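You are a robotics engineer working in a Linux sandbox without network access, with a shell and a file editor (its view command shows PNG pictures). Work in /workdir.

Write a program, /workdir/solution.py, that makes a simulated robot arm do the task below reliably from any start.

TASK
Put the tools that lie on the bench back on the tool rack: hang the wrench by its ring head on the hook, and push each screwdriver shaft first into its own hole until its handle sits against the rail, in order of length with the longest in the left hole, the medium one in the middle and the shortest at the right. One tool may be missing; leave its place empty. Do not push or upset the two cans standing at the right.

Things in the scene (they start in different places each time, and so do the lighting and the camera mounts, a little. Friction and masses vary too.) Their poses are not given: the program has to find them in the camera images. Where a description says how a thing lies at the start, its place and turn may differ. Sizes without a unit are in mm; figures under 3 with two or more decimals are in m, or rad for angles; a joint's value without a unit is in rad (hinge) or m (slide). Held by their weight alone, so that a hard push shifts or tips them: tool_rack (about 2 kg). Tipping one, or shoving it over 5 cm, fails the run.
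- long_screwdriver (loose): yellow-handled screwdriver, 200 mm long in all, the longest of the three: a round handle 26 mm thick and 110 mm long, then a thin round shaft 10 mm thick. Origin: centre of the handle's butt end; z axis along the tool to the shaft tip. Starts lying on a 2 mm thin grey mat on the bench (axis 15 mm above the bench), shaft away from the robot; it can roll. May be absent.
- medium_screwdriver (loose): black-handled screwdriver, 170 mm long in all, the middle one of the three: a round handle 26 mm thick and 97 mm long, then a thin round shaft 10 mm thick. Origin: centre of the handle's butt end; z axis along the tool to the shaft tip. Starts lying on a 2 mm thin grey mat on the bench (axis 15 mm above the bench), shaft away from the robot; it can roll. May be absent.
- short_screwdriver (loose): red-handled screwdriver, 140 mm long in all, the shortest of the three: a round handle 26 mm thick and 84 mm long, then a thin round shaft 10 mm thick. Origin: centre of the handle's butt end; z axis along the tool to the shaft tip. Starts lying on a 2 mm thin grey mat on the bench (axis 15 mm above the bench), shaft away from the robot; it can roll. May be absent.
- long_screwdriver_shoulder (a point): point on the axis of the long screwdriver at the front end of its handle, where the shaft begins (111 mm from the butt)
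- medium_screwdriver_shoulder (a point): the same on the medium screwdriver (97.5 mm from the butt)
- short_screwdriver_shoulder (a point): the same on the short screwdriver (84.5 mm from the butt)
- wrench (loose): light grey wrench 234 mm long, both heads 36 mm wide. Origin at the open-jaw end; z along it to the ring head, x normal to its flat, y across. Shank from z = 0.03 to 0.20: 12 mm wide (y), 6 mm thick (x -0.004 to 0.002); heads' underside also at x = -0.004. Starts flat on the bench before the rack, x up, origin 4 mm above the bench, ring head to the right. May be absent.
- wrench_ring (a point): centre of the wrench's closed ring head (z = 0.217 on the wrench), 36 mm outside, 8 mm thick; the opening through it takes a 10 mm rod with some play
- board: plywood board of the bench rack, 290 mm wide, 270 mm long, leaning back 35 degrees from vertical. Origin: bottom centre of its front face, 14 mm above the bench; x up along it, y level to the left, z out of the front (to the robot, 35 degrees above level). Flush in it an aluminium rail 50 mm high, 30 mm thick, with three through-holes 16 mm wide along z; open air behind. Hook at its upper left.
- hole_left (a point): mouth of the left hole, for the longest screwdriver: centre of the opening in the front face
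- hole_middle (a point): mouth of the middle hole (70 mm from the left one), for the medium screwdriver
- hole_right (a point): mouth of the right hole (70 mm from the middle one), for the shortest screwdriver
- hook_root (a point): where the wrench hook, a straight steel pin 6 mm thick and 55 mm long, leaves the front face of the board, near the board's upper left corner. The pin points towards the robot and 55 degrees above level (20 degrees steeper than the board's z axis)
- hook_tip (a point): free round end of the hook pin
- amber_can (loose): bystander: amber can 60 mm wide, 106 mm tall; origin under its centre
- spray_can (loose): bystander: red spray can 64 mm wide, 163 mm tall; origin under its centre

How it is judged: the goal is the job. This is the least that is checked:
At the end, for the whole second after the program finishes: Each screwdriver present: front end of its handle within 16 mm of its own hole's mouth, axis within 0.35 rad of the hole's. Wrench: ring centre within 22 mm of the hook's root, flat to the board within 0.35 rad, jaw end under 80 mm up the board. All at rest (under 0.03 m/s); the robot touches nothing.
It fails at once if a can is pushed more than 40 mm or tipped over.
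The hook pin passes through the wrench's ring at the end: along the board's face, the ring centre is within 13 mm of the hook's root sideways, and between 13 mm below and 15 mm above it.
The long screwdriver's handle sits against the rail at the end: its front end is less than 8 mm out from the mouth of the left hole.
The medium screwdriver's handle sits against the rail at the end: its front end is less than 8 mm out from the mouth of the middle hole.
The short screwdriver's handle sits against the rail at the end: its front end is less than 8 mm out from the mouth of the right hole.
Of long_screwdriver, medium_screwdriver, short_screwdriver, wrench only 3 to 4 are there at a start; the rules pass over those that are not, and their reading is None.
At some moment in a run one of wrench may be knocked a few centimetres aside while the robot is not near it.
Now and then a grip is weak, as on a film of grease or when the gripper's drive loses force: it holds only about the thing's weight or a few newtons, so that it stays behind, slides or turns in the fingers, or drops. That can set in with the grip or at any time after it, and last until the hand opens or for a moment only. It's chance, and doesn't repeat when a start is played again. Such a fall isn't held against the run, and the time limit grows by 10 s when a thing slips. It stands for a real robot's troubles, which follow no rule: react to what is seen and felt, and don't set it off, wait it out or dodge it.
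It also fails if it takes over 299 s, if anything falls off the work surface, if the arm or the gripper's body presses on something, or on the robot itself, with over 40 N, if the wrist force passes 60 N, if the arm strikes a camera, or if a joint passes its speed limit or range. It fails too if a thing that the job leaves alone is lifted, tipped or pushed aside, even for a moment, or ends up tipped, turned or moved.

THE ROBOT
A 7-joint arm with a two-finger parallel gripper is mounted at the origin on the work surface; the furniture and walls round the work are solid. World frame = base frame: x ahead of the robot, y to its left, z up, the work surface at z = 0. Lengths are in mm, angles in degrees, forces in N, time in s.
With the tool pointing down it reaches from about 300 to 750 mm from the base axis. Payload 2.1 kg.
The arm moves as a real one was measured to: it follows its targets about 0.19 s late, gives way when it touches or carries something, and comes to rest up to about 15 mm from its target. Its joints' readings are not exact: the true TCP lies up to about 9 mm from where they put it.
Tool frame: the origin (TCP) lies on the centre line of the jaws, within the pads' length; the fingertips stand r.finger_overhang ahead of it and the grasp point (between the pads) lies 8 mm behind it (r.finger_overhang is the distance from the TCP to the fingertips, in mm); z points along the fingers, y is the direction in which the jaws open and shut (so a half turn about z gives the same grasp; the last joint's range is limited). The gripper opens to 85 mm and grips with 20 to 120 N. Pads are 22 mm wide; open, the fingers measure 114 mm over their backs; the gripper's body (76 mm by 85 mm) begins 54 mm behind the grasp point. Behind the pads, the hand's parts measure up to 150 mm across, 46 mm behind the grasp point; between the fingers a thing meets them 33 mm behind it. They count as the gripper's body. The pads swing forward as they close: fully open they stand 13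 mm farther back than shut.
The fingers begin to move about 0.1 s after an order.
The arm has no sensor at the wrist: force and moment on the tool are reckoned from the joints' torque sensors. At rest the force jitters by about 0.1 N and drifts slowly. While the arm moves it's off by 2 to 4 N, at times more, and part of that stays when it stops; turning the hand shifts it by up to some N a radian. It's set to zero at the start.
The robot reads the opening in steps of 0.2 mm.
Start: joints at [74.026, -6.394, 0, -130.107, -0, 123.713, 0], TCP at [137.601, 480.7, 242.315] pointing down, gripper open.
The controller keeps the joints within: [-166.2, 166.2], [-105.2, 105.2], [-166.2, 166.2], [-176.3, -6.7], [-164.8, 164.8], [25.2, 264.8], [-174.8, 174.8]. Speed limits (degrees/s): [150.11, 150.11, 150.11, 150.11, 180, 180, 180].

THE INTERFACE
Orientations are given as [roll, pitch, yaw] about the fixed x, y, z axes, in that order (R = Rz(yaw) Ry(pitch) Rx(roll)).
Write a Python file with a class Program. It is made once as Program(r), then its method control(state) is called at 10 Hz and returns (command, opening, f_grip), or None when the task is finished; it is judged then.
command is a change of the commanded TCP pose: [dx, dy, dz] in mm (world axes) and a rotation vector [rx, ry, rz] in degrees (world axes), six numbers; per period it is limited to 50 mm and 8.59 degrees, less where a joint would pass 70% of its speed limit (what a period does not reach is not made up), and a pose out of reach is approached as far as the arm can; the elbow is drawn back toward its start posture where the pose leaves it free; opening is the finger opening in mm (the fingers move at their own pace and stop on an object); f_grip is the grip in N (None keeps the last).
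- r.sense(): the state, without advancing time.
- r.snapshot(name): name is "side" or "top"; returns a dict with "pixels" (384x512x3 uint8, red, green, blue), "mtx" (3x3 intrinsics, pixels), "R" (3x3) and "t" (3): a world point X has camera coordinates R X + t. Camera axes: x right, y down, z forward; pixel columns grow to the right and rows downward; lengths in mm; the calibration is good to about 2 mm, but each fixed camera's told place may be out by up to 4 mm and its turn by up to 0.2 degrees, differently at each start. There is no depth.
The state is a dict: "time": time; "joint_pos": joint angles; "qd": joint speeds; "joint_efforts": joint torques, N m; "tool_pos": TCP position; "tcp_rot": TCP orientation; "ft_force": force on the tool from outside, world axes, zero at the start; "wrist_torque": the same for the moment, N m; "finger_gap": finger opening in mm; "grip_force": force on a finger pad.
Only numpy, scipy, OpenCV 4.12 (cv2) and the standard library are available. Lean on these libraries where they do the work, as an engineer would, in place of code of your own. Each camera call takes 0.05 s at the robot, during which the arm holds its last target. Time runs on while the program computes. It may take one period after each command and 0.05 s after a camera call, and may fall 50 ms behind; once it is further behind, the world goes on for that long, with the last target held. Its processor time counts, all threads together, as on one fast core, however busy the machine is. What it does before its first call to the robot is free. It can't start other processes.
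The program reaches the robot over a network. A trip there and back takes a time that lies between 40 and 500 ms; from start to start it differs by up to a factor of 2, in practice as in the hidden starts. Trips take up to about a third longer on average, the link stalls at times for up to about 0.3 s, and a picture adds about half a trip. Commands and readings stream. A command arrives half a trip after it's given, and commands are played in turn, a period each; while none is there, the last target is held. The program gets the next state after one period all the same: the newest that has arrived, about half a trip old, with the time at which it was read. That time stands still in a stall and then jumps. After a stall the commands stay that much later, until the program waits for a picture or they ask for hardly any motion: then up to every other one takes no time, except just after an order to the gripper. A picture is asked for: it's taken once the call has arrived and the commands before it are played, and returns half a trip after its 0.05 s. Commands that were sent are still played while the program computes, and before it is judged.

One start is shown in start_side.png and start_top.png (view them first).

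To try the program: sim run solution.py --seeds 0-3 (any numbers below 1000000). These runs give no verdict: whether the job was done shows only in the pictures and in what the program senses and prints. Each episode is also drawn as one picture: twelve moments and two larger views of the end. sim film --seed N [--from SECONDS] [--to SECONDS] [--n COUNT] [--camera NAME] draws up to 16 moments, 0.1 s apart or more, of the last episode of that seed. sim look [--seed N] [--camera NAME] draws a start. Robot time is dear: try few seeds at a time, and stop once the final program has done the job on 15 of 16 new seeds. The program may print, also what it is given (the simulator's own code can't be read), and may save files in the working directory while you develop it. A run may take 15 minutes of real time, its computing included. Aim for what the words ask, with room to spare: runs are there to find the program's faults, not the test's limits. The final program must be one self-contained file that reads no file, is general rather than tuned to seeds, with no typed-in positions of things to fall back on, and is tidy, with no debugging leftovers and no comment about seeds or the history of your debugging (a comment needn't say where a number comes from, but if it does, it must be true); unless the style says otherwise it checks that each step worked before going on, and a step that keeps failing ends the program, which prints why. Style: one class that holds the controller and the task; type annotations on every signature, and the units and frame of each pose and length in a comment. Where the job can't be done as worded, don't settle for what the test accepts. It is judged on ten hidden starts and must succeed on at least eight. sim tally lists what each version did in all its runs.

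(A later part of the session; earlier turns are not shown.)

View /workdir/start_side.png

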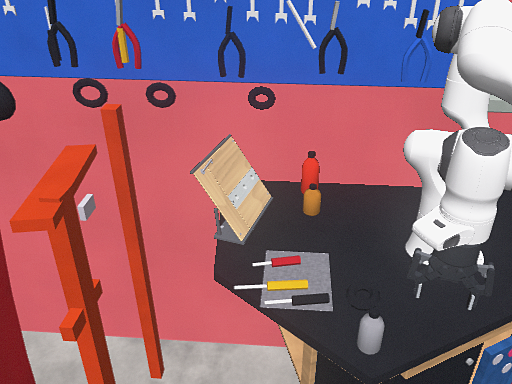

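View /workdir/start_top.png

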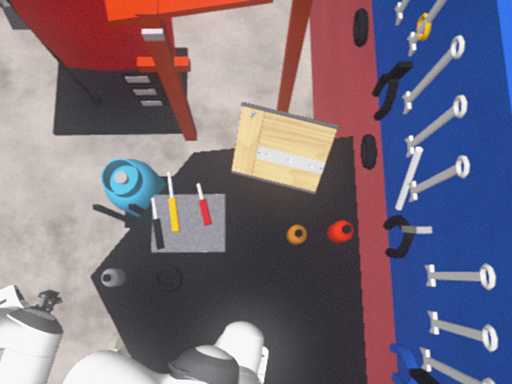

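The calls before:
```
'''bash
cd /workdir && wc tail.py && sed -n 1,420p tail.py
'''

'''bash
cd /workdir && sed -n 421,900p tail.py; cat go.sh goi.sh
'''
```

```text
  601  4113 33439 tail.py


def without(views: Sequence[View], name: str, tool: Array) -> list[View]:
    """The views with a tool at a world pose blanked, so that it is not taken for another."""
    return [{**view, "match": view["match"] * (1 - tool_mask(name, tool, view))[..., None]} for view in views]


def racked_pose(name: str, board: Array) -> tuple[Array, Array]:
    """World pose of a tool in its place, and its point (tool frame, mm) that the rack holds."""
    if name == WRENCH:
        anchor = TOOLS[name]["lead"] * Z
        return board @ lying(HOOK_ROOT + (-4, 0, 5), 0) @ pose(-anchor), anchor
    anchor = TOOLS[name]["shoulder"] * Z
    return board @ pose(HOLES[name], 180 * X) @ pose(-anchor), anchor


def find_on_rack(name: str, views: Sequence[View], board: Array) -> tuple[Array, float]:
    """The likeliest world pose of a tool on its hook or at any depth in its hole, and its likeness."""
    tool, anchor = racked_pose(name, board)
    if name == WRENCH:
        start = best_nearby(name, views, tool, anchor, (3, 3, 3, 12, 0, 0))
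        return fit_tool(name, views, start, anchor, (3, 3, 3, 5, 3, 1))[:2]
    # It sags in the hole, and may stick out of it.
    trials = np.array([nudged(tool, anchor, np.array([-3, 0, 0, swing, sag, 0])) @ pose(-out * Z)
                       for swing, sag, out in product((-5, 0, 5), (6, 10, 14, 20),
                                                      np.arange(0, TOOLS[name]["lead"] - anchor[2], 3))])
    start = trials[np.argmax(likeness(name, views, tool, trials))]
    return fit_tool(name, views, start, anchor, (3, 3, 5, 5, 5, 0.01))[:2]


# ---------------------------------------------------------------- controller and task

class Program:
    """Looks, picks a tool, measures it in the hand, places it by feel, and looks again.

    Each action is a generator of commands; one that fails raises RuntimeError.
    """

    def __init__(self, r: Any) -> None:
        self.r = r
        self.state: dict[str, Any] = {"time": -1.0}
        self.fresh = True  # whether the state is newer than the one before
        self.offsets = np.zeros(len(ARM_SPREAD))  # the arm's calibration, see ARM_SPREAD
        self.covariance = np.diag(np.r_[ARM_SPREAD, GRASP_SPREAD] ** 2)  # of the offsets and of self.held
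        self.jacobian = np.zeros((6, 7))
        self.correction = np.zeros(6)  # what the offsets add to the hand's reading (world, mm and degrees)
        self.hand = np.eye(4)  # world pose of the hand, corrected
        self.read(r.sense())
        self.home = self.hand  # world pose in which the arm hides nothing from the cameras
        self.goal = self.hand  # world pose the hand should have
        self.sent = self.hand  # world pose commanded so far
        self.trail = deque([self.hand], maxlen=LAG + 1)  # the last goals
        self.bias = np.zeros(6)  # added to the goal against sag and friction (world, mm and degrees)
        self.error = np.zeros(6)  # of the work point (world, mm and degrees)
        self.opening = 85.0  # mm
        self.grip = GRIP  # N
        self.holding: str | None = None
        self.engaged = False  # whether the held tool is on its hook or in its hole
        self.weak = 0  # periods for which the grip has been weak
        self.held = np.eye(4)  # pose of the held tool in the hand frame
        self.camera_errors = np.zeros((2, 6))  # top, side (world, mm and degrees)
        self.empty: list[Array | None] = [None, None]  # each camera's scene without tools
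        self.board = np.eye(4)  # world pose
        self.cans: list[Array] = []  # centres of their tops (world, mm)
        self.names: list[str] = []  # the tools that are there
        self.loose: dict[str, Array] = {}  # world poses of the tools on the bench
        self.racked: dict[str, Array] = {}  # world poses of the tools on the rack
        self.pressed: set[str] = set()  # screwdrivers that were felt to stop when pushed on the butt
        self.steps = self.task()

    def control(self, state: dict[str, Any]) -> Command | None:
        """The next command, or None at the end."""
        self.read(state)
        try:
            return next(self.steps, None)
        except RuntimeError as reason:
            print(f"Stopped: {reason}.")
            return None

    def read(self, state: dict[str, Any]) -> None:
        """Take in a state of the robot."""
        self.fresh = state["time"] > self.state["time"]
        self.state = state
        turn = Rotation.from_euler("xyz", state["tcp_rot"], degrees=True).as_rotvec(degrees=True)
        self.jacobian = jacobian(state["joint_pos"], state["tool_pos"])
        self.correction = self.jacobian @ self.offsets[:7] + np.r_[self.offsets[7:], 0, 0, 0]
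        self.hand = shifted(pose(state["tool_pos"], turn), self.correction)

    def say(self, text: str) -> None:
        """Print a line with the robot's time."""
        print(f"{self.state['time']:5.1f} s  {text}")

    # ------------------------------------------------------------ task

    def task(self) -> Steps:
        """Work on the first tool that is not in its place until the cameras show all in place."""
        self.first_survey()
        tries = dict.fromkeys(self.names, 0)
        while todo := [name for name in self.names if name not in self.racked or self.sticks_out(name)]:
            workable = [name for name in todo if tries[name] < TRIES]
            if not workable:
                raise RuntimeError(f"not in place after {TRIES} tries: {', '.join(todo)}")
            name = workable[0]
            tries[name] += 1
            try:
                if name in self.racked:
                    yield from self.press_home(name)
                else:
                    yield from self.pick(name)
                    yield from self.hang() if name == WRENCH else self.insert(name)
            except RuntimeError as reason:
                self.say(f"{name}: {reason}")
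                yield from self.recover()
            yield from self.park()
            self.survey()
        self.say(f"On the rack: {', '.join(self.names)}.")

    def pick(self, name: str) -> Steps:
        """Straddle a tool, feel for the bench, grip the tool and lift it."""
        if name not in self.loose:
            raise RuntimeError("not in sight")
        tool = self.loose[name]
        grasp, self.opening = self.plan_grasp(name, tool)
        self.grip = GRIP
        yield from self.move(pose((190 if self.near_cans(tool) else 120) * Z) @ grasp)
        _, side = self.look()
        if likeness(name, [side], tool, best_nearby(name, [side], tool, 0 * Z, (0, 3, 3, 0, 0, 0))[None]) < 0.25:
            raise RuntimeError("no longer lies where it was seen")
        yield from self.move(pose((22 if name == WRENCH else 36) * Z) @ grasp, 130)
        yield from self.settle(2.0, along=-Z)
        touched = yield from self.push(-Z, self.hand[2, 3] + 8, 18, BENCH_TOUCH)
        if not touched or self.hand[2, 3] > 22:
            raise RuntimeError("the fingers did not come down on the bench beside it")
        # The pads swing forward as they close, so they need a little room.
        self.goal = pose((2.0 if name == WRENCH else 5.0) * Z) @ self.goal
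        self.bias[:2] *= 0.4
        yield from self.wait(3)
        self.opening = 0.0
        yield from self.wait(9)
        if not -6 < self.state["finger_gap"] - TOOLS[name]["width"] < 4:
            raise RuntimeError(f"the fingers closed to {self.state['finger_gap']:.0f} mm")
        self.take_hold(name, tool)
        yield from self.move(pose(45 * Z) @ self.goal, 50)
        if self.near_cans(tool):
            yield from self.move(pose(150 * Z) @ self.goal, 130)

    def hang(self) -> Steps:
        """Thread the wrench's ring on the hook, slide it to the root and let go."""
        axis = self.board[:3, :3] @ HOOK_AXIS
        tip = apply(self.board, HOOK_ROOT) + HOOK_LENGTH * axis  # world, mm
        ahead = unit(self.board[:3, 0] * (1, 1, 0))
        yield from self.move(self.bringing(tip - 190 * ahead - 30 * Z, self.attitude()), 150)
        yield from self.measure_held()
        yield from self.move(self.bringing(tip + 35 * axis, self.attitude()), 130)
        yield from self.thread(tip, axis, RING_INNER - 4)
        yield from self.push(-axis, self.height_over(tip, axis) + HOOK_LENGTH - 13, 18, 1.5 * RACK_TOUCH, give=True)
        yield from self.release(36)
        yield from self.move(pose(-70 * self.goal[:3, 2]) @ self.goal, 100)

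    def insert(self, name: str) -> Steps:
        """Push the held screwdriver into its hole until the handle meets the rail, and let go."""
        up, _, out = self.board[:3, :3].T
        mouth = apply(self.board, HOLES[name])  # world, mm
        yield from self.show()
        yield from self.move(self.bringing(mouth + 50 * out + 55 * up, self.attitude()), 150)
        yield from self.move(self.bringing(mouth + 45 * out, self.attitude()), 100)
        yield from self.thread(mouth, out, HOLE_RADIUS - SHAFT_RADIUS)
        seat = mouth - (TOOLS[name]["lead"] - TOOLS[name]["shoulder"]) * out  # of the tip (world, mm)
        for force in (1.3 * RACK_TOUCH, 1.6 * RACK_TOUCH, 2 * RACK_TOUCH):
            yield from self.push(-out, self.height_over(seat, out) - 16, 24, force, give=True)
            left = self.height_over(seat, out)
            yield from self.push(-out, left - 1, 12, force, free=left - 4, give=True)
            yield from self.measure_held(at_rack=True)
            if self.height_over(seat, out) < 3 or not self.hand_clears_board():
                break
        # Let go from higher up, the handle would fall into its sag and bounce off the rail.
        yield from self.move(nudged(self.board, HOLES[name] - 15 * Z, np.array([0, 0, 2.5, 0, -6, 0]))
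                             @ np.linalg.inv(self.board) @ self.goal, 20)
        yield from self.release(48)
        yield from self.move(pose(60 * up + 30 * out) @ self.goal, 100)

    def show(self) -> Steps:
        """Show the held screwdriver to both cameras, since at the hole the arm hides it from the top one.

        Seeing it with the wrist turned in several ways calibrates the joints; later ones need fewer views.
        """
        ahead = unit(self.board[:3, 0] * (1, 1, 0))
        spot = self.board[:3, 3] - 140 * ahead + 120 * self.board[:3, 1] + 115 * Z  # world, mm
        if self.goal[2, 3] > spot[2]:
            yield from self.move(hand_pose((*spot[:2], self.goal[2, 3]), heading(ahead)), 150)
        turns = [(12, 0), (-15, 40), (-15, -40)]  # tilt and roll, degrees
        if self.racked.keys() - {WRENCH}:
            del turns[1]
        for tilt, roll in turns:
            yield from self.move(hand_pose(spot, heading(ahead), tilt, roll), 150)
            yield from self.measure_held()
            self.check_grasp()

    def thread(self, entry: Array, out: Array, play: float) -> Steps:
        """Get the work point 12 mm past `entry` (world, mm), against `out` (world), with `play` (mm) to spare.

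        Each touch that stops it rules out a spot; the next try goes to the likeliest that is left.
        """
        across = np.array([np.cross(self.board[:3, 1], out), self.board[:3, 1]])  # world: up, left
        spots = np.array(list(product(np.linspace(-3.5 * play, 3.5 * play, 29), repeat=2)))  # mm along these
        fits = np.linalg.norm(spots[:, None] - spots, axis=2) < 0.75 * play
        belief = np.exp(-0.5 * ((spots / (0.7 * play, play)) ** 2).sum(axis=1))
        for _ in range(7):
            yield from self.line_up(entry + spots[np.argmax(fits @ belief)] @ across + 28 * out, -out)
            height = self.height_over(entry, out)
            yield from self.push(-out, height + 9, 13, RACK_TOUCH, free=height - 6)
            tried = across @ (self.work_point() - entry)
            self.engaged = self.height_over(entry, out) < -6
            if self.engaged:
                yield from self.measure_held(at_rack=True)
                if self.height_over(entry, out) < -6:
                    return
            self.engaged = False
            self.say(f"{self.holding}: stopped at the entry, {self.height_over(entry, out):.1f} mm out")
            if self.height_over(entry, out) < 8:
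                belief[np.linalg.norm(spots - tried, axis=1) < 0.75 * play] *= 0.05
            yield from self.move(pose(32 * out) @ self.goal, 60)
        raise RuntimeError("it does not go in")

    def press_home(self, name: str) -> Steps:
        """Push on the butt of a screwdriver that sticks out of its hole, with the fingers shut."""
        up, _, out = self.board[:3, :3].T
        tool = self.racked[name]
        axis = unit(tool[:3, 2] - out)
        start = hand_pose(tool[:3, 3] - 30 * axis, heading(up), -20, ROLLS[name])
        self.opening = 0.0
        yield from self.move(pose(90 * Z) @ start)
        yield from self.move(start, 100)
        yield from self.settle(1.5, along=axis)
        if (yield from self.push(axis, 22 + self.standoff(name), 14, 1.3 * RACK_TOUCH)):
            self.pressed.add(name)
        yield from self.move(pose(-20 * axis) @ self.goal, 60)

    def recover(self) -> Steps:
        """After a failed step: lay down a tool that is still held, and free the fingers."""
        try:
            if self.holding:
                yield from self.lay_down(self.holding)
        except RuntimeError as reason:
            self.say(f"while laying it down: {reason}")
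        yield from self.release(max(self.opening, min(self.state["finger_gap"] + 20, 85), 45))

    def lay_down(self, name: str) -> Steps:
        """Lower the held tool: where it is if it has hardly left the bench, else in front of the rack."""
        if self.goal[2, 3] > 70:
            up, left, out = self.board[:3, :3].T
            way_out, clear = (self.board[:3, :3] @ HOOK_AXIS, 85) if name == WRENCH else (out, 30)  # world; mm
            back = max(clear - self.height_over(self.board[:3, 3], out), 0)
            yield from self.move(pose(back * way_out) @ self.goal, 60)
            hands = [hand_pose((self.board[:3, 3] - 165 * unit(up * (1, 1, 0)) + shift * left) * (1, 1, 0),
                               heading(up), np.clip(self.droop(), -35, 8)) for shift in range(0, 121, 20)]
            spine = apply(self.held, np.linspace(0, TOOLS[name]["lead"], 9)[:, None] * Z)  # hand frame, mm
            spot = hands[np.argmax([self.clearance(apply(hand, spine) * (1, 1, 0), 0, self.loose.keys() - {name})
                                    for hand in hands])]
            height = 45 - min(apply(spot, spine)[:, 2].min(), 0)  # of the TCP, with the tool clear of the bench
            yield from self.move(pose(max(self.goal[2, 3], height + 20) * Z) @ spot, 150)
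            yield from self.move(pose(height * Z) @ spot, 100)
        self.grip = 20.0  # lets a tool that hangs askew turn level against the bench
        yield from self.wait(LAG)
        yield from self.push(-Z, self.hand[2, 3] - 16, 25, 2 * BENCH_TOUCH)

    def release(self, opening: float) -> Steps:
        """Open the fingers to `opening` (mm) and let the tool come to rest."""
        self.holding, self.engaged = None, False
        yield from self.wait(2)
        self.opening = opening
        yield from self.wait(8)

    def park(self) -> Steps:
        """Rise above the cans and leave the cameras' view of the work."""
        rise = self.home[2, 3] - 30 - self.goal[2, 3]
        if rise > 10:
            yield from self.move(pose(rise * Z) @ self.goal)
        yield from self.move(self.home, 300)
        yield from self.wait(3)

    # ------------------------------------------------------------ seeing

    def look(self) -> list[View]:
        """Fresh views from the top and the side camera."""
        arm = np.vstack([hand_balls(self.hand, self.state["finger_gap"]), forearm_balls(self.state["joint_pos"])])
        scene = {"arm": arm, "board": self.board}
        return [corrected(make_view({**self.r.snapshot(camera), **scene}, empty), error)
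                for camera, empty, error in zip(("top", "side"), self.empty, self.camera_errors)]

    def first_survey(self) -> None:
        """Find the rack, the cans and the tools, and register the two cameras on the rack."""
        views = self.look()
        place, self.camera_errors = fit_board(views, guess_board(views[0]), 1.0)
        self.board = board_pose(*place)
        views = [corrected({**view, "board": self.board}, error) for view, error in zip(views, self.camera_errors)]
        self.cans = find_cans(views[0])
        self.find_loose(list(TOOLS), views, 1.2 * SEEN)
        self.names = [name for name in TOOLS if name in self.loose]
        self.say(f"On the bench: {', '.join(self.names)}.")
        if len(self.names) < len(TOOLS) - 1:
            raise RuntimeError("more than one tool is not in sight")
        self.empty = [
            cv2.inpaint(view["pixels"], sum(tool_mask(name, tool, view) for name, tool in self.loose.items()),
                        3, cv2.INPAINT_NS) for view in views]

    def survey(self) -> None:
        """See where the rack and each tool are now."""
        views = self.look()
        place, _ = fit_board(views, board_place(self.board), 0.01)
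        if abs(apply(board_pose(*place) - self.board, [HOOK_ROOT, *HOLES.values()])).max() > 1.0:
            self.board = board_pose(*place)
        self.racked = {}
        for name in self.names:
            tool, score = find_on_rack(name, views, self.board)
            if score > SEEN:
                self.racked[name] = tool
                views = without(views, name, tool)
        self.find_loose([name for name in self.names if name not in self.racked], views, 0.75 * SEEN)

    def find_loose(self, names: list[str], views: list[View], least: float) -> None:
        """Find these tools on the bench; the black one, which is the hardest to tell, last."""
        self.loose = {}
        for _, name in sorted((TOOLS[name]["colour"], name) for name in names):
            tool, score = find_on_bench(name, views)
            if score > least:
                self.loose[name] = tool
                views = without(views, name, tool)

    def measure_held(self, at_rack: bool = False) -> Steps:
        """Find the held tool in the pictures; True if it has slipped. `at_rack` also checks the rack's place."""
        name = self.holding
        yield from self.come_to_rest()
        views = self.look()
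        if at_rack:
            place, _ = fit_board(views[1:], board_place(self.board), 0.01)
            if abs(apply(board_pose(*place) - self.board, HOLES.get(name, HOOK_ROOT)) @ self.board[:3, 2]) > 5:
                raise RuntimeError("the rack has moved")
            if name != WRENCH:
                views = views[1:]
        pivot = np.linalg.inv(self.held)[2, 3] * Z  # the gripped point (tool frame, mm)
        spread = (6, 5, 8, 1.5, 6, 2 if name == WRENCH else 0.01)
        near = best_nearby(name, views, self.hand @ self.held, pivot,
                           (3, 0, 3, 0, 0, 0) if at_rack else (9, 9, 9, 0, 0, 0))
        fit = fit_tool(name, views, near, pivot, spread)
        # A weak grip lets the tool slide along its length and turn between the pads.
        far = best_nearby(name, views, fit[0], pivot, (3, 0, 45, 0, 90, 0))
        if abs(difference(far, fit[0])).max() > 4:
            other = fit_tool(name, views, far, pivot, spread)
            if other[1] > fit[1] + 0.08:
                fit = other
        tool, score, information = fit
        if score < 0.75 * SEEN:
            raise RuntimeError("not seen in the fingers")
        return self.learn(tool, pivot, information)

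    def learn(self, tool: Array, pivot: Array, information: Array) -> bool:
        """Kalman update of the arm's offsets and the grasp from a sighting; True if the tool has slipped.

        `tool` is the world pose seen, `information` its weight about `pivot` (tool frame, mm).
        """
        slipped = False
        while True:
            expected = self.hand @ self.held @ pose(pivot)
            surprise = difference(np.linalg.inv(expected) @ tool @ pose(pivot), np.eye(4))
            by_offsets = np.c_[jacobian(self.state["joint_pos"], expected[:3, 3]), np.eye(6, 3)]
            effect = np.c_[np.kron(np.eye(2), expected[:3, :3].T) @ by_offsets, np.eye(6)]
            self.covariance[-6:, -6:] += np.diag((SLIP_SPREAD * (1 if slipped else 0.02)) ** 2)
            weight = information @ np.linalg.inv(np.eye(6) + effect @ self.covariance @ effect.T @ information)
            if slipped or surprise @ weight @ surprise < 30:
                break
            slipped, self.held = True, nudged(self.held, pivot, surprise * (SLIP_SPREAD > 0))
        gain = self.covariance @ effect.T @ weight
        self.covariance -= gain @ effect @ self.covariance
        self.offsets += gain[:-6] @ surprise
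        self.held = nudged(self.held, pivot, gain[-6:] @ surprise)
        self.read(self.state)
        if slipped:
            self.say(f"{self.holding}: seems to have moved in the fingers")
        return slipped

    def standoff(self, name: str) -> float:
        """How far (mm) the shoulder of a screwdriver in its hole is from the rail."""
        return float(apply(np.linalg.inv(self.board) @ self.racked[name], TOOLS[name]["shoulder"] * Z)[2])

    def sticks_out(self, name: str) -> bool:
        """Whether a tool on the rack is a screwdriver that is not pushed home."""
        return name != WRENCH and self.standoff(name) > (7.0 if name in self.pressed else 5.0)

    # ------------------------------------------------------------ planning

    def near_cans(self, tool: Array) -> bool:
        """Whether a tool at this world pose has to be lifted above the cans before it is carried."""
        return any(np.linalg.norm((can - apply(tool, 110 * Z))[:2]) < 230 for can in self.cans)

    def clearance(self, centres: Array, radii: ArrayLike, tools: Iterable[str] = ()) -> float:
        """The least gap (mm) from balls (world, mm) to the board, the wall, the cans and these loose tools."""
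        local = apply(np.linalg.inv(self.board), centres)
        gaps = [np.linalg.norm(local - np.clip(local, (-15, -148, -30), (270, 148, 0)), axis=1), centres[:, 1] - WALL]
        for can in self.cans:
            above = np.maximum(centres[:, 2] + CAN_RADIUS - can[2], 0)
            gaps.append(np.linalg.norm(np.c_[(centres - can)[:, :2], above], axis=1) - CAN_RADIUS)
        for other in tools:
            local = apply(np.linalg.inv(self.loose[other]), centres)
            lead = TOOLS[other]["lead"]
            for length, radius in ((lead, SHAFT_RADIUS), (TOOLS[other].get("shoulder", lead), HANDLE_RADIUS)):
                gaps.append(np.linalg.norm(local - np.clip(local, 0, length * Z), axis=1) - radius)
        return float((np.array(gaps) - radii).min())

    def plan_grasp(self, name: str, tool: Array) -> tuple[Array, float]:
        """The hand's world pose and opening (mm) for gripping a tool at a world pose, clear of all else."""
        spec, options = TOOLS[name], []
        # The tilt in the fingers keeps the wrist off its singularity at the hook, and off the board at the holes.
        tilts, slides = ((-22, -12, 0), (0, -15, 15, -30, 30, -45, 45)) if name == WRENCH else ((6,), (0, -12, -24))
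        for tilt, slide, play in product(tilts, slides, (14, 11, 8, 6)):
            centre = apply(tool, (spec["hold"] + slide) * Z)
            bearing = heading(centre)
            yaw = bearing + np.clip(wrapped(heading(tool[:3, 2]) - bearing), -160, 160)
            hand = hand_pose((*centre[:2], 13.0), yaw, tilt)
            opening = spec["width"] + 2 * play
```

```text
            balls = hand_balls(hand, opening)
            if self.clearance(balls[:, :3], balls[:, 3]) < -2:
                continue
            room = self.clearance(balls[:, :3], balls[:, 3], self.loose.keys() - {name})
            merit = min(room, play) + 0.1 * min(room, 20) - 0.08 * abs(slide) - 0.1 * abs(tilt - tilts[0])
            options.append((merit, len(options), hand, opening))
        if not options:
            raise RuntimeError("there is no room for the hand where it lies")
        return max(options)[2:]

    def take_hold(self, name: str, tool: Array) -> None:
        """Note the grasp of a tool that lay at a world pose, now that the jaws have centred it."""
        along = (self.hand[:3, 3] - tool[:3, 3]) @ tool[:3, 2]
        below = 7.0 if name == WRENCH else 0.0  # from the TCP down to the tool's axis, mm
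        self.held = np.linalg.inv(hand_pose(below * Z, 0, hand_angles(self.hand)[1])) @ lying(-along * X, 0)
        self.holding, self.weak = name, 0
        self.covariance = block_diag(self.covariance[:-6, :-6], np.diag(GRASP_SPREAD**2))

    def lead(self) -> Array:
        """The work point in the hand frame (mm): the held tool's tip or ring, or else the TCP."""
        return apply(self.held, TOOLS[self.holding]["lead"] * Z) if self.holding else np.zeros(3)

    def work_point(self) -> Array:
        """Where the work point is (world, mm)."""
        return apply(self.hand, self.lead())

    def height_over(self, point: Array, direction: Array) -> float:
        """How far (mm) the work point is from `point` (world, mm) along `direction` (world)."""
        return float((self.work_point() - point) @ direction)

    def bringing(self, point: Array, attitude: Array) -> Array:
        """The hand's world pose, turned like `attitude`, that has the work point at `point` (world, mm)."""
        return pose(point - apply(attitude, self.lead())) @ attitude

    def droop(self) -> float:
        """Degrees by which the held tool's axis is turned from the hand's x towards the fingertips."""
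        return float(np.degrees(np.arctan2(self.held[2, 2], self.held[0, 2])))

    def hand_clears_board(self) -> bool:
        """Whether the gripper and the flange stay off the board with the held handle against the rail."""
        handle = apply(self.held, TOOLS[self.holding]["shoulder"] * Z) @ self.held[:3, 2]  # ahead of the TCP, mm
        lean = np.sin(np.radians(self.droop()))
        return handle > 20 and handle + 62 * lean > 40 and handle + 160 * lean > 48

    def check_grasp(self) -> None:
        """Fail if the held tool cannot be placed as it now sits in the fingers."""
        if self.holding == WRENCH:
            usable = -35 < self.droop() < 8 and 40 < self.lead()[0] < 170
        else:
            usable = self.droop() < 40 and self.hand_clears_board()
        if not usable:
            raise RuntimeError("it has slipped too far in the fingers")

    def attitude(self) -> Array:
        """A world pose of the hand that is turned right for placing the held tool."""
        self.check_grasp()
        yaw = heading(self.board[:3, 0])
        if self.holding == WRENCH:
            return hand_pose((0, 0, 0), yaw, HANG_TILT)
        return hand_pose((0, 0, 0), yaw, self.droop() - BOARD_LEAN, ROLLS[self.holding])

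    # ------------------------------------------------------------ moving

    def line_up(self, point: Array, direction: Array) -> Steps:
        """Bring the work point to `point` (world, mm) by sight, ready to go along `direction` (world)."""
        yield from self.move(self.bringing(point, self.attitude()), 50)
        for _ in range(3):
            slipped = yield from self.measure_held(at_rack=True)
            yield from self.move(self.bringing(point, self.attitude()), 50)
            if not slipped:
                yield from self.settle(2.0, along=direction)
                return
        raise RuntimeError("it keeps moving in the fingers")

    def move(self, end: Array, speed: float = 220.0) -> Steps:
        """Go in a straight line to a world pose at a mean `speed` (mm/s), slower where a joint needs it."""
        first, last = (np.r_[hand[:3, 3], hand_angles(hand)] for hand in (self.goal, end))
        span = last - first
        duration = max(np.linalg.norm(span[:3]) / speed, np.linalg.norm(span[3:]) / 50) + 0.2
        progress = 0.0
        while progress < 1:
            to_joints = np.linalg.pinv(self.jacobian)
            for share in (1.0, 0.7, 0.5, 0.3, 0.15):
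                trial = min(progress + share * PERIOD / duration, 1.0)
                now = first + span * trial**2 * (3 - 2 * trial)
                goal = hand_pose(now[:3], *now[3:])
                if abs(to_joints @ difference(goal, self.goal)).max() < JOINT_STEP:
                    break
            # The friction that the bias made up for belongs to the place that is being left.
            self.bias *= np.exp(-np.linalg.norm(difference(goal, self.goal)) / 60)
            progress, self.goal = trial, goal
            yield from self.tick(servo=False)

    def push(self, direction: Array, distance: float, speed: float, force: float,
             free: float = 6.0, give: bool = False) -> Steps:
        """Advance `distance` (mm) along `direction` (world) at `speed` (mm/s); True if `force` (N) stopped it.

        The force's zero is taken in motion over the first `free` mm, where no contact is expected and
        the limit is a little higher. With `give` the hand yields to sideways forces.
        """
        start, goal_start = self.work_point(), self.goal[:3, 3]
        forces = deque([self.state["ft_force"]] * 12, maxlen=12)
        zero, touched = forces[0], False
        while (gone := self.height_over(start, direction)) < distance:
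            if self.fresh:
                forces.append(self.state["ft_force"])
            if 1 < gone < free:
                zero = np.median(forces, axis=0)
            load = 0.5 * (forces[-1] + forces[-2]) - zero
            behind = (self.goal[:3, 3] - goal_start) @ direction - gone
            touched = -load @ direction > force + (gone < free) or behind > 20 + 0.4 * speed
            if touched:
                break
            step = speed * PERIOD * direction * self.fresh
            if give:
                sideways = load - direction * (load @ direction)
                step += 0.1 * unit(sideways) * np.clip(np.linalg.norm(sideways) - 1.5, 0, 4)
            self.goal = pose(step) @ self.goal
            yield from self.tick(along=direction)
        if touched:
            self.goal = pose(direction * (difference(self.hand, self.goal)[:3] @ direction)) @ self.goal
            self.bias[:3] -= direction * (self.bias[:3] @ direction)
        return touched

    def settle(self, tolerance: float, along: Array | None = None) -> Steps:
        """Servo the work point to within `tolerance` (mm), leaving aside the world direction `along`."""
        good = 0
        for count in range(40):
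            yield from self.tick(along=along)
            close = np.linalg.norm(self.error[:3]) < tolerance and np.linalg.norm(self.error[3:]) < 1.5
            good = good + self.fresh if close and count >= LAG else 0
            if good >= 2:
                return
        if np.linalg.norm(self.error[:3]) > 6:
            raise RuntimeError("the arm does not reach its goal")

    def come_to_rest(self) -> Steps:
        """Hold the command until the hand stands still."""
        for count in range(20):
            before = self.work_point()
            yield from self.tick(servo=False)
            if count >= 1 and self.fresh and np.linalg.norm(self.work_point() - before) < 0.2:
                return

    def wait(self, periods: int) -> Steps:
        """Hold the command for some periods."""
        for _ in range(periods):
            yield from self.tick(servo=False)

    def tick(self, servo: bool = True, along: Array | None = None) -> Steps:
        """Command the goal for one period. With `servo`, integrate the error across `along` (world)."""
        self.trail.append(self.goal)
        lead = pose(self.lead())
        self.error = difference(self.trail[0] @ lead, self.hand @ lead)
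        travel = difference(self.goal, self.trail[0])
        if along is not None:
            self.error[:3] -= along * (self.error[:3] @ along)
            travel[:3] -= 0.8 * along * (travel[:3] @ along)
        if servo and self.fresh and np.linalg.norm(travel) < 3:
            self.bias[:3] += 0.13 * np.clip(self.error[:3], -8, 8)
            if np.linalg.norm(self.jacobian[:3] @ self.state["qd"]) < 4:  # mm/s: stuck in the joints' friction
                self.bias[:3] += 0.2 * np.clip(self.error[:3], -1, 1)
            self.bias[3:] += 0.1 * np.clip(self.error[3:] - np.clip(self.error[3:], -0.3, 0.3), -2, 2)
        target = shifted(self.goal, self.bias - self.correction)
        step, self.sent = difference(target, self.sent), target
        force_before = np.linalg.norm(self.state["ft_force"])
        yield step, self.opening, self.grip
        if np.linalg.norm(self.state["ft_force"]) > COLLISION >= force_before:
            self.goal, self.bias = self.hand, np.zeros(6)
            raise RuntimeError("the arm ran into something")
        if self.holding:
            self.feel_grip()

    def feel_grip(self) -> None:
        """Fail when the tool is gone, or once when the grip stays weak while the rack does not bear the tool."""
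        if self.state["finger_gap"] < 0.35 * TOOLS[self.holding]["width"]:
            self.holding = None
            raise RuntimeError("it slipped out of the fingers")
        self.weak = self.weak + 1 if self.state["grip_force"] < 0.25 * self.grip else 0
        if self.weak == 7 and not self.engaged:
            raise RuntimeError("the grip is weak")
cat head.py tail.py > solution.py; cat solution.py devtail.py > dev.py
sim run dev.py --seeds $1 > out.txt; grep -v FILE out.txt | grep -v "${2:-zzz}"; cat out.txt >> all.txt
awk '/^seed [0-9]+:/{s=$2; sub(":","",s)} /FILE/{system("mv " $2 " data/run" s ".pkl")}' out.txt
cat head.py tail.py devtail.py inj.py > dev$1.py; echo "PLAN=$2" >> dev$1.py
sim run dev$1.py --seeds $1 > out$1.txt; grep -v FILE out$1.txt | sed 's/q \[[^]]*\]//' | grep -v 'meas.*chi [0-9]*>[0-9] droop \(-2[23]\|[56]\)'
awk '/^seed [0-9]+:/{s=$2; sub(":","",s)} /FILE/{system("mv " $2 " data/run" s ".pkl")}' out$1.txt
```

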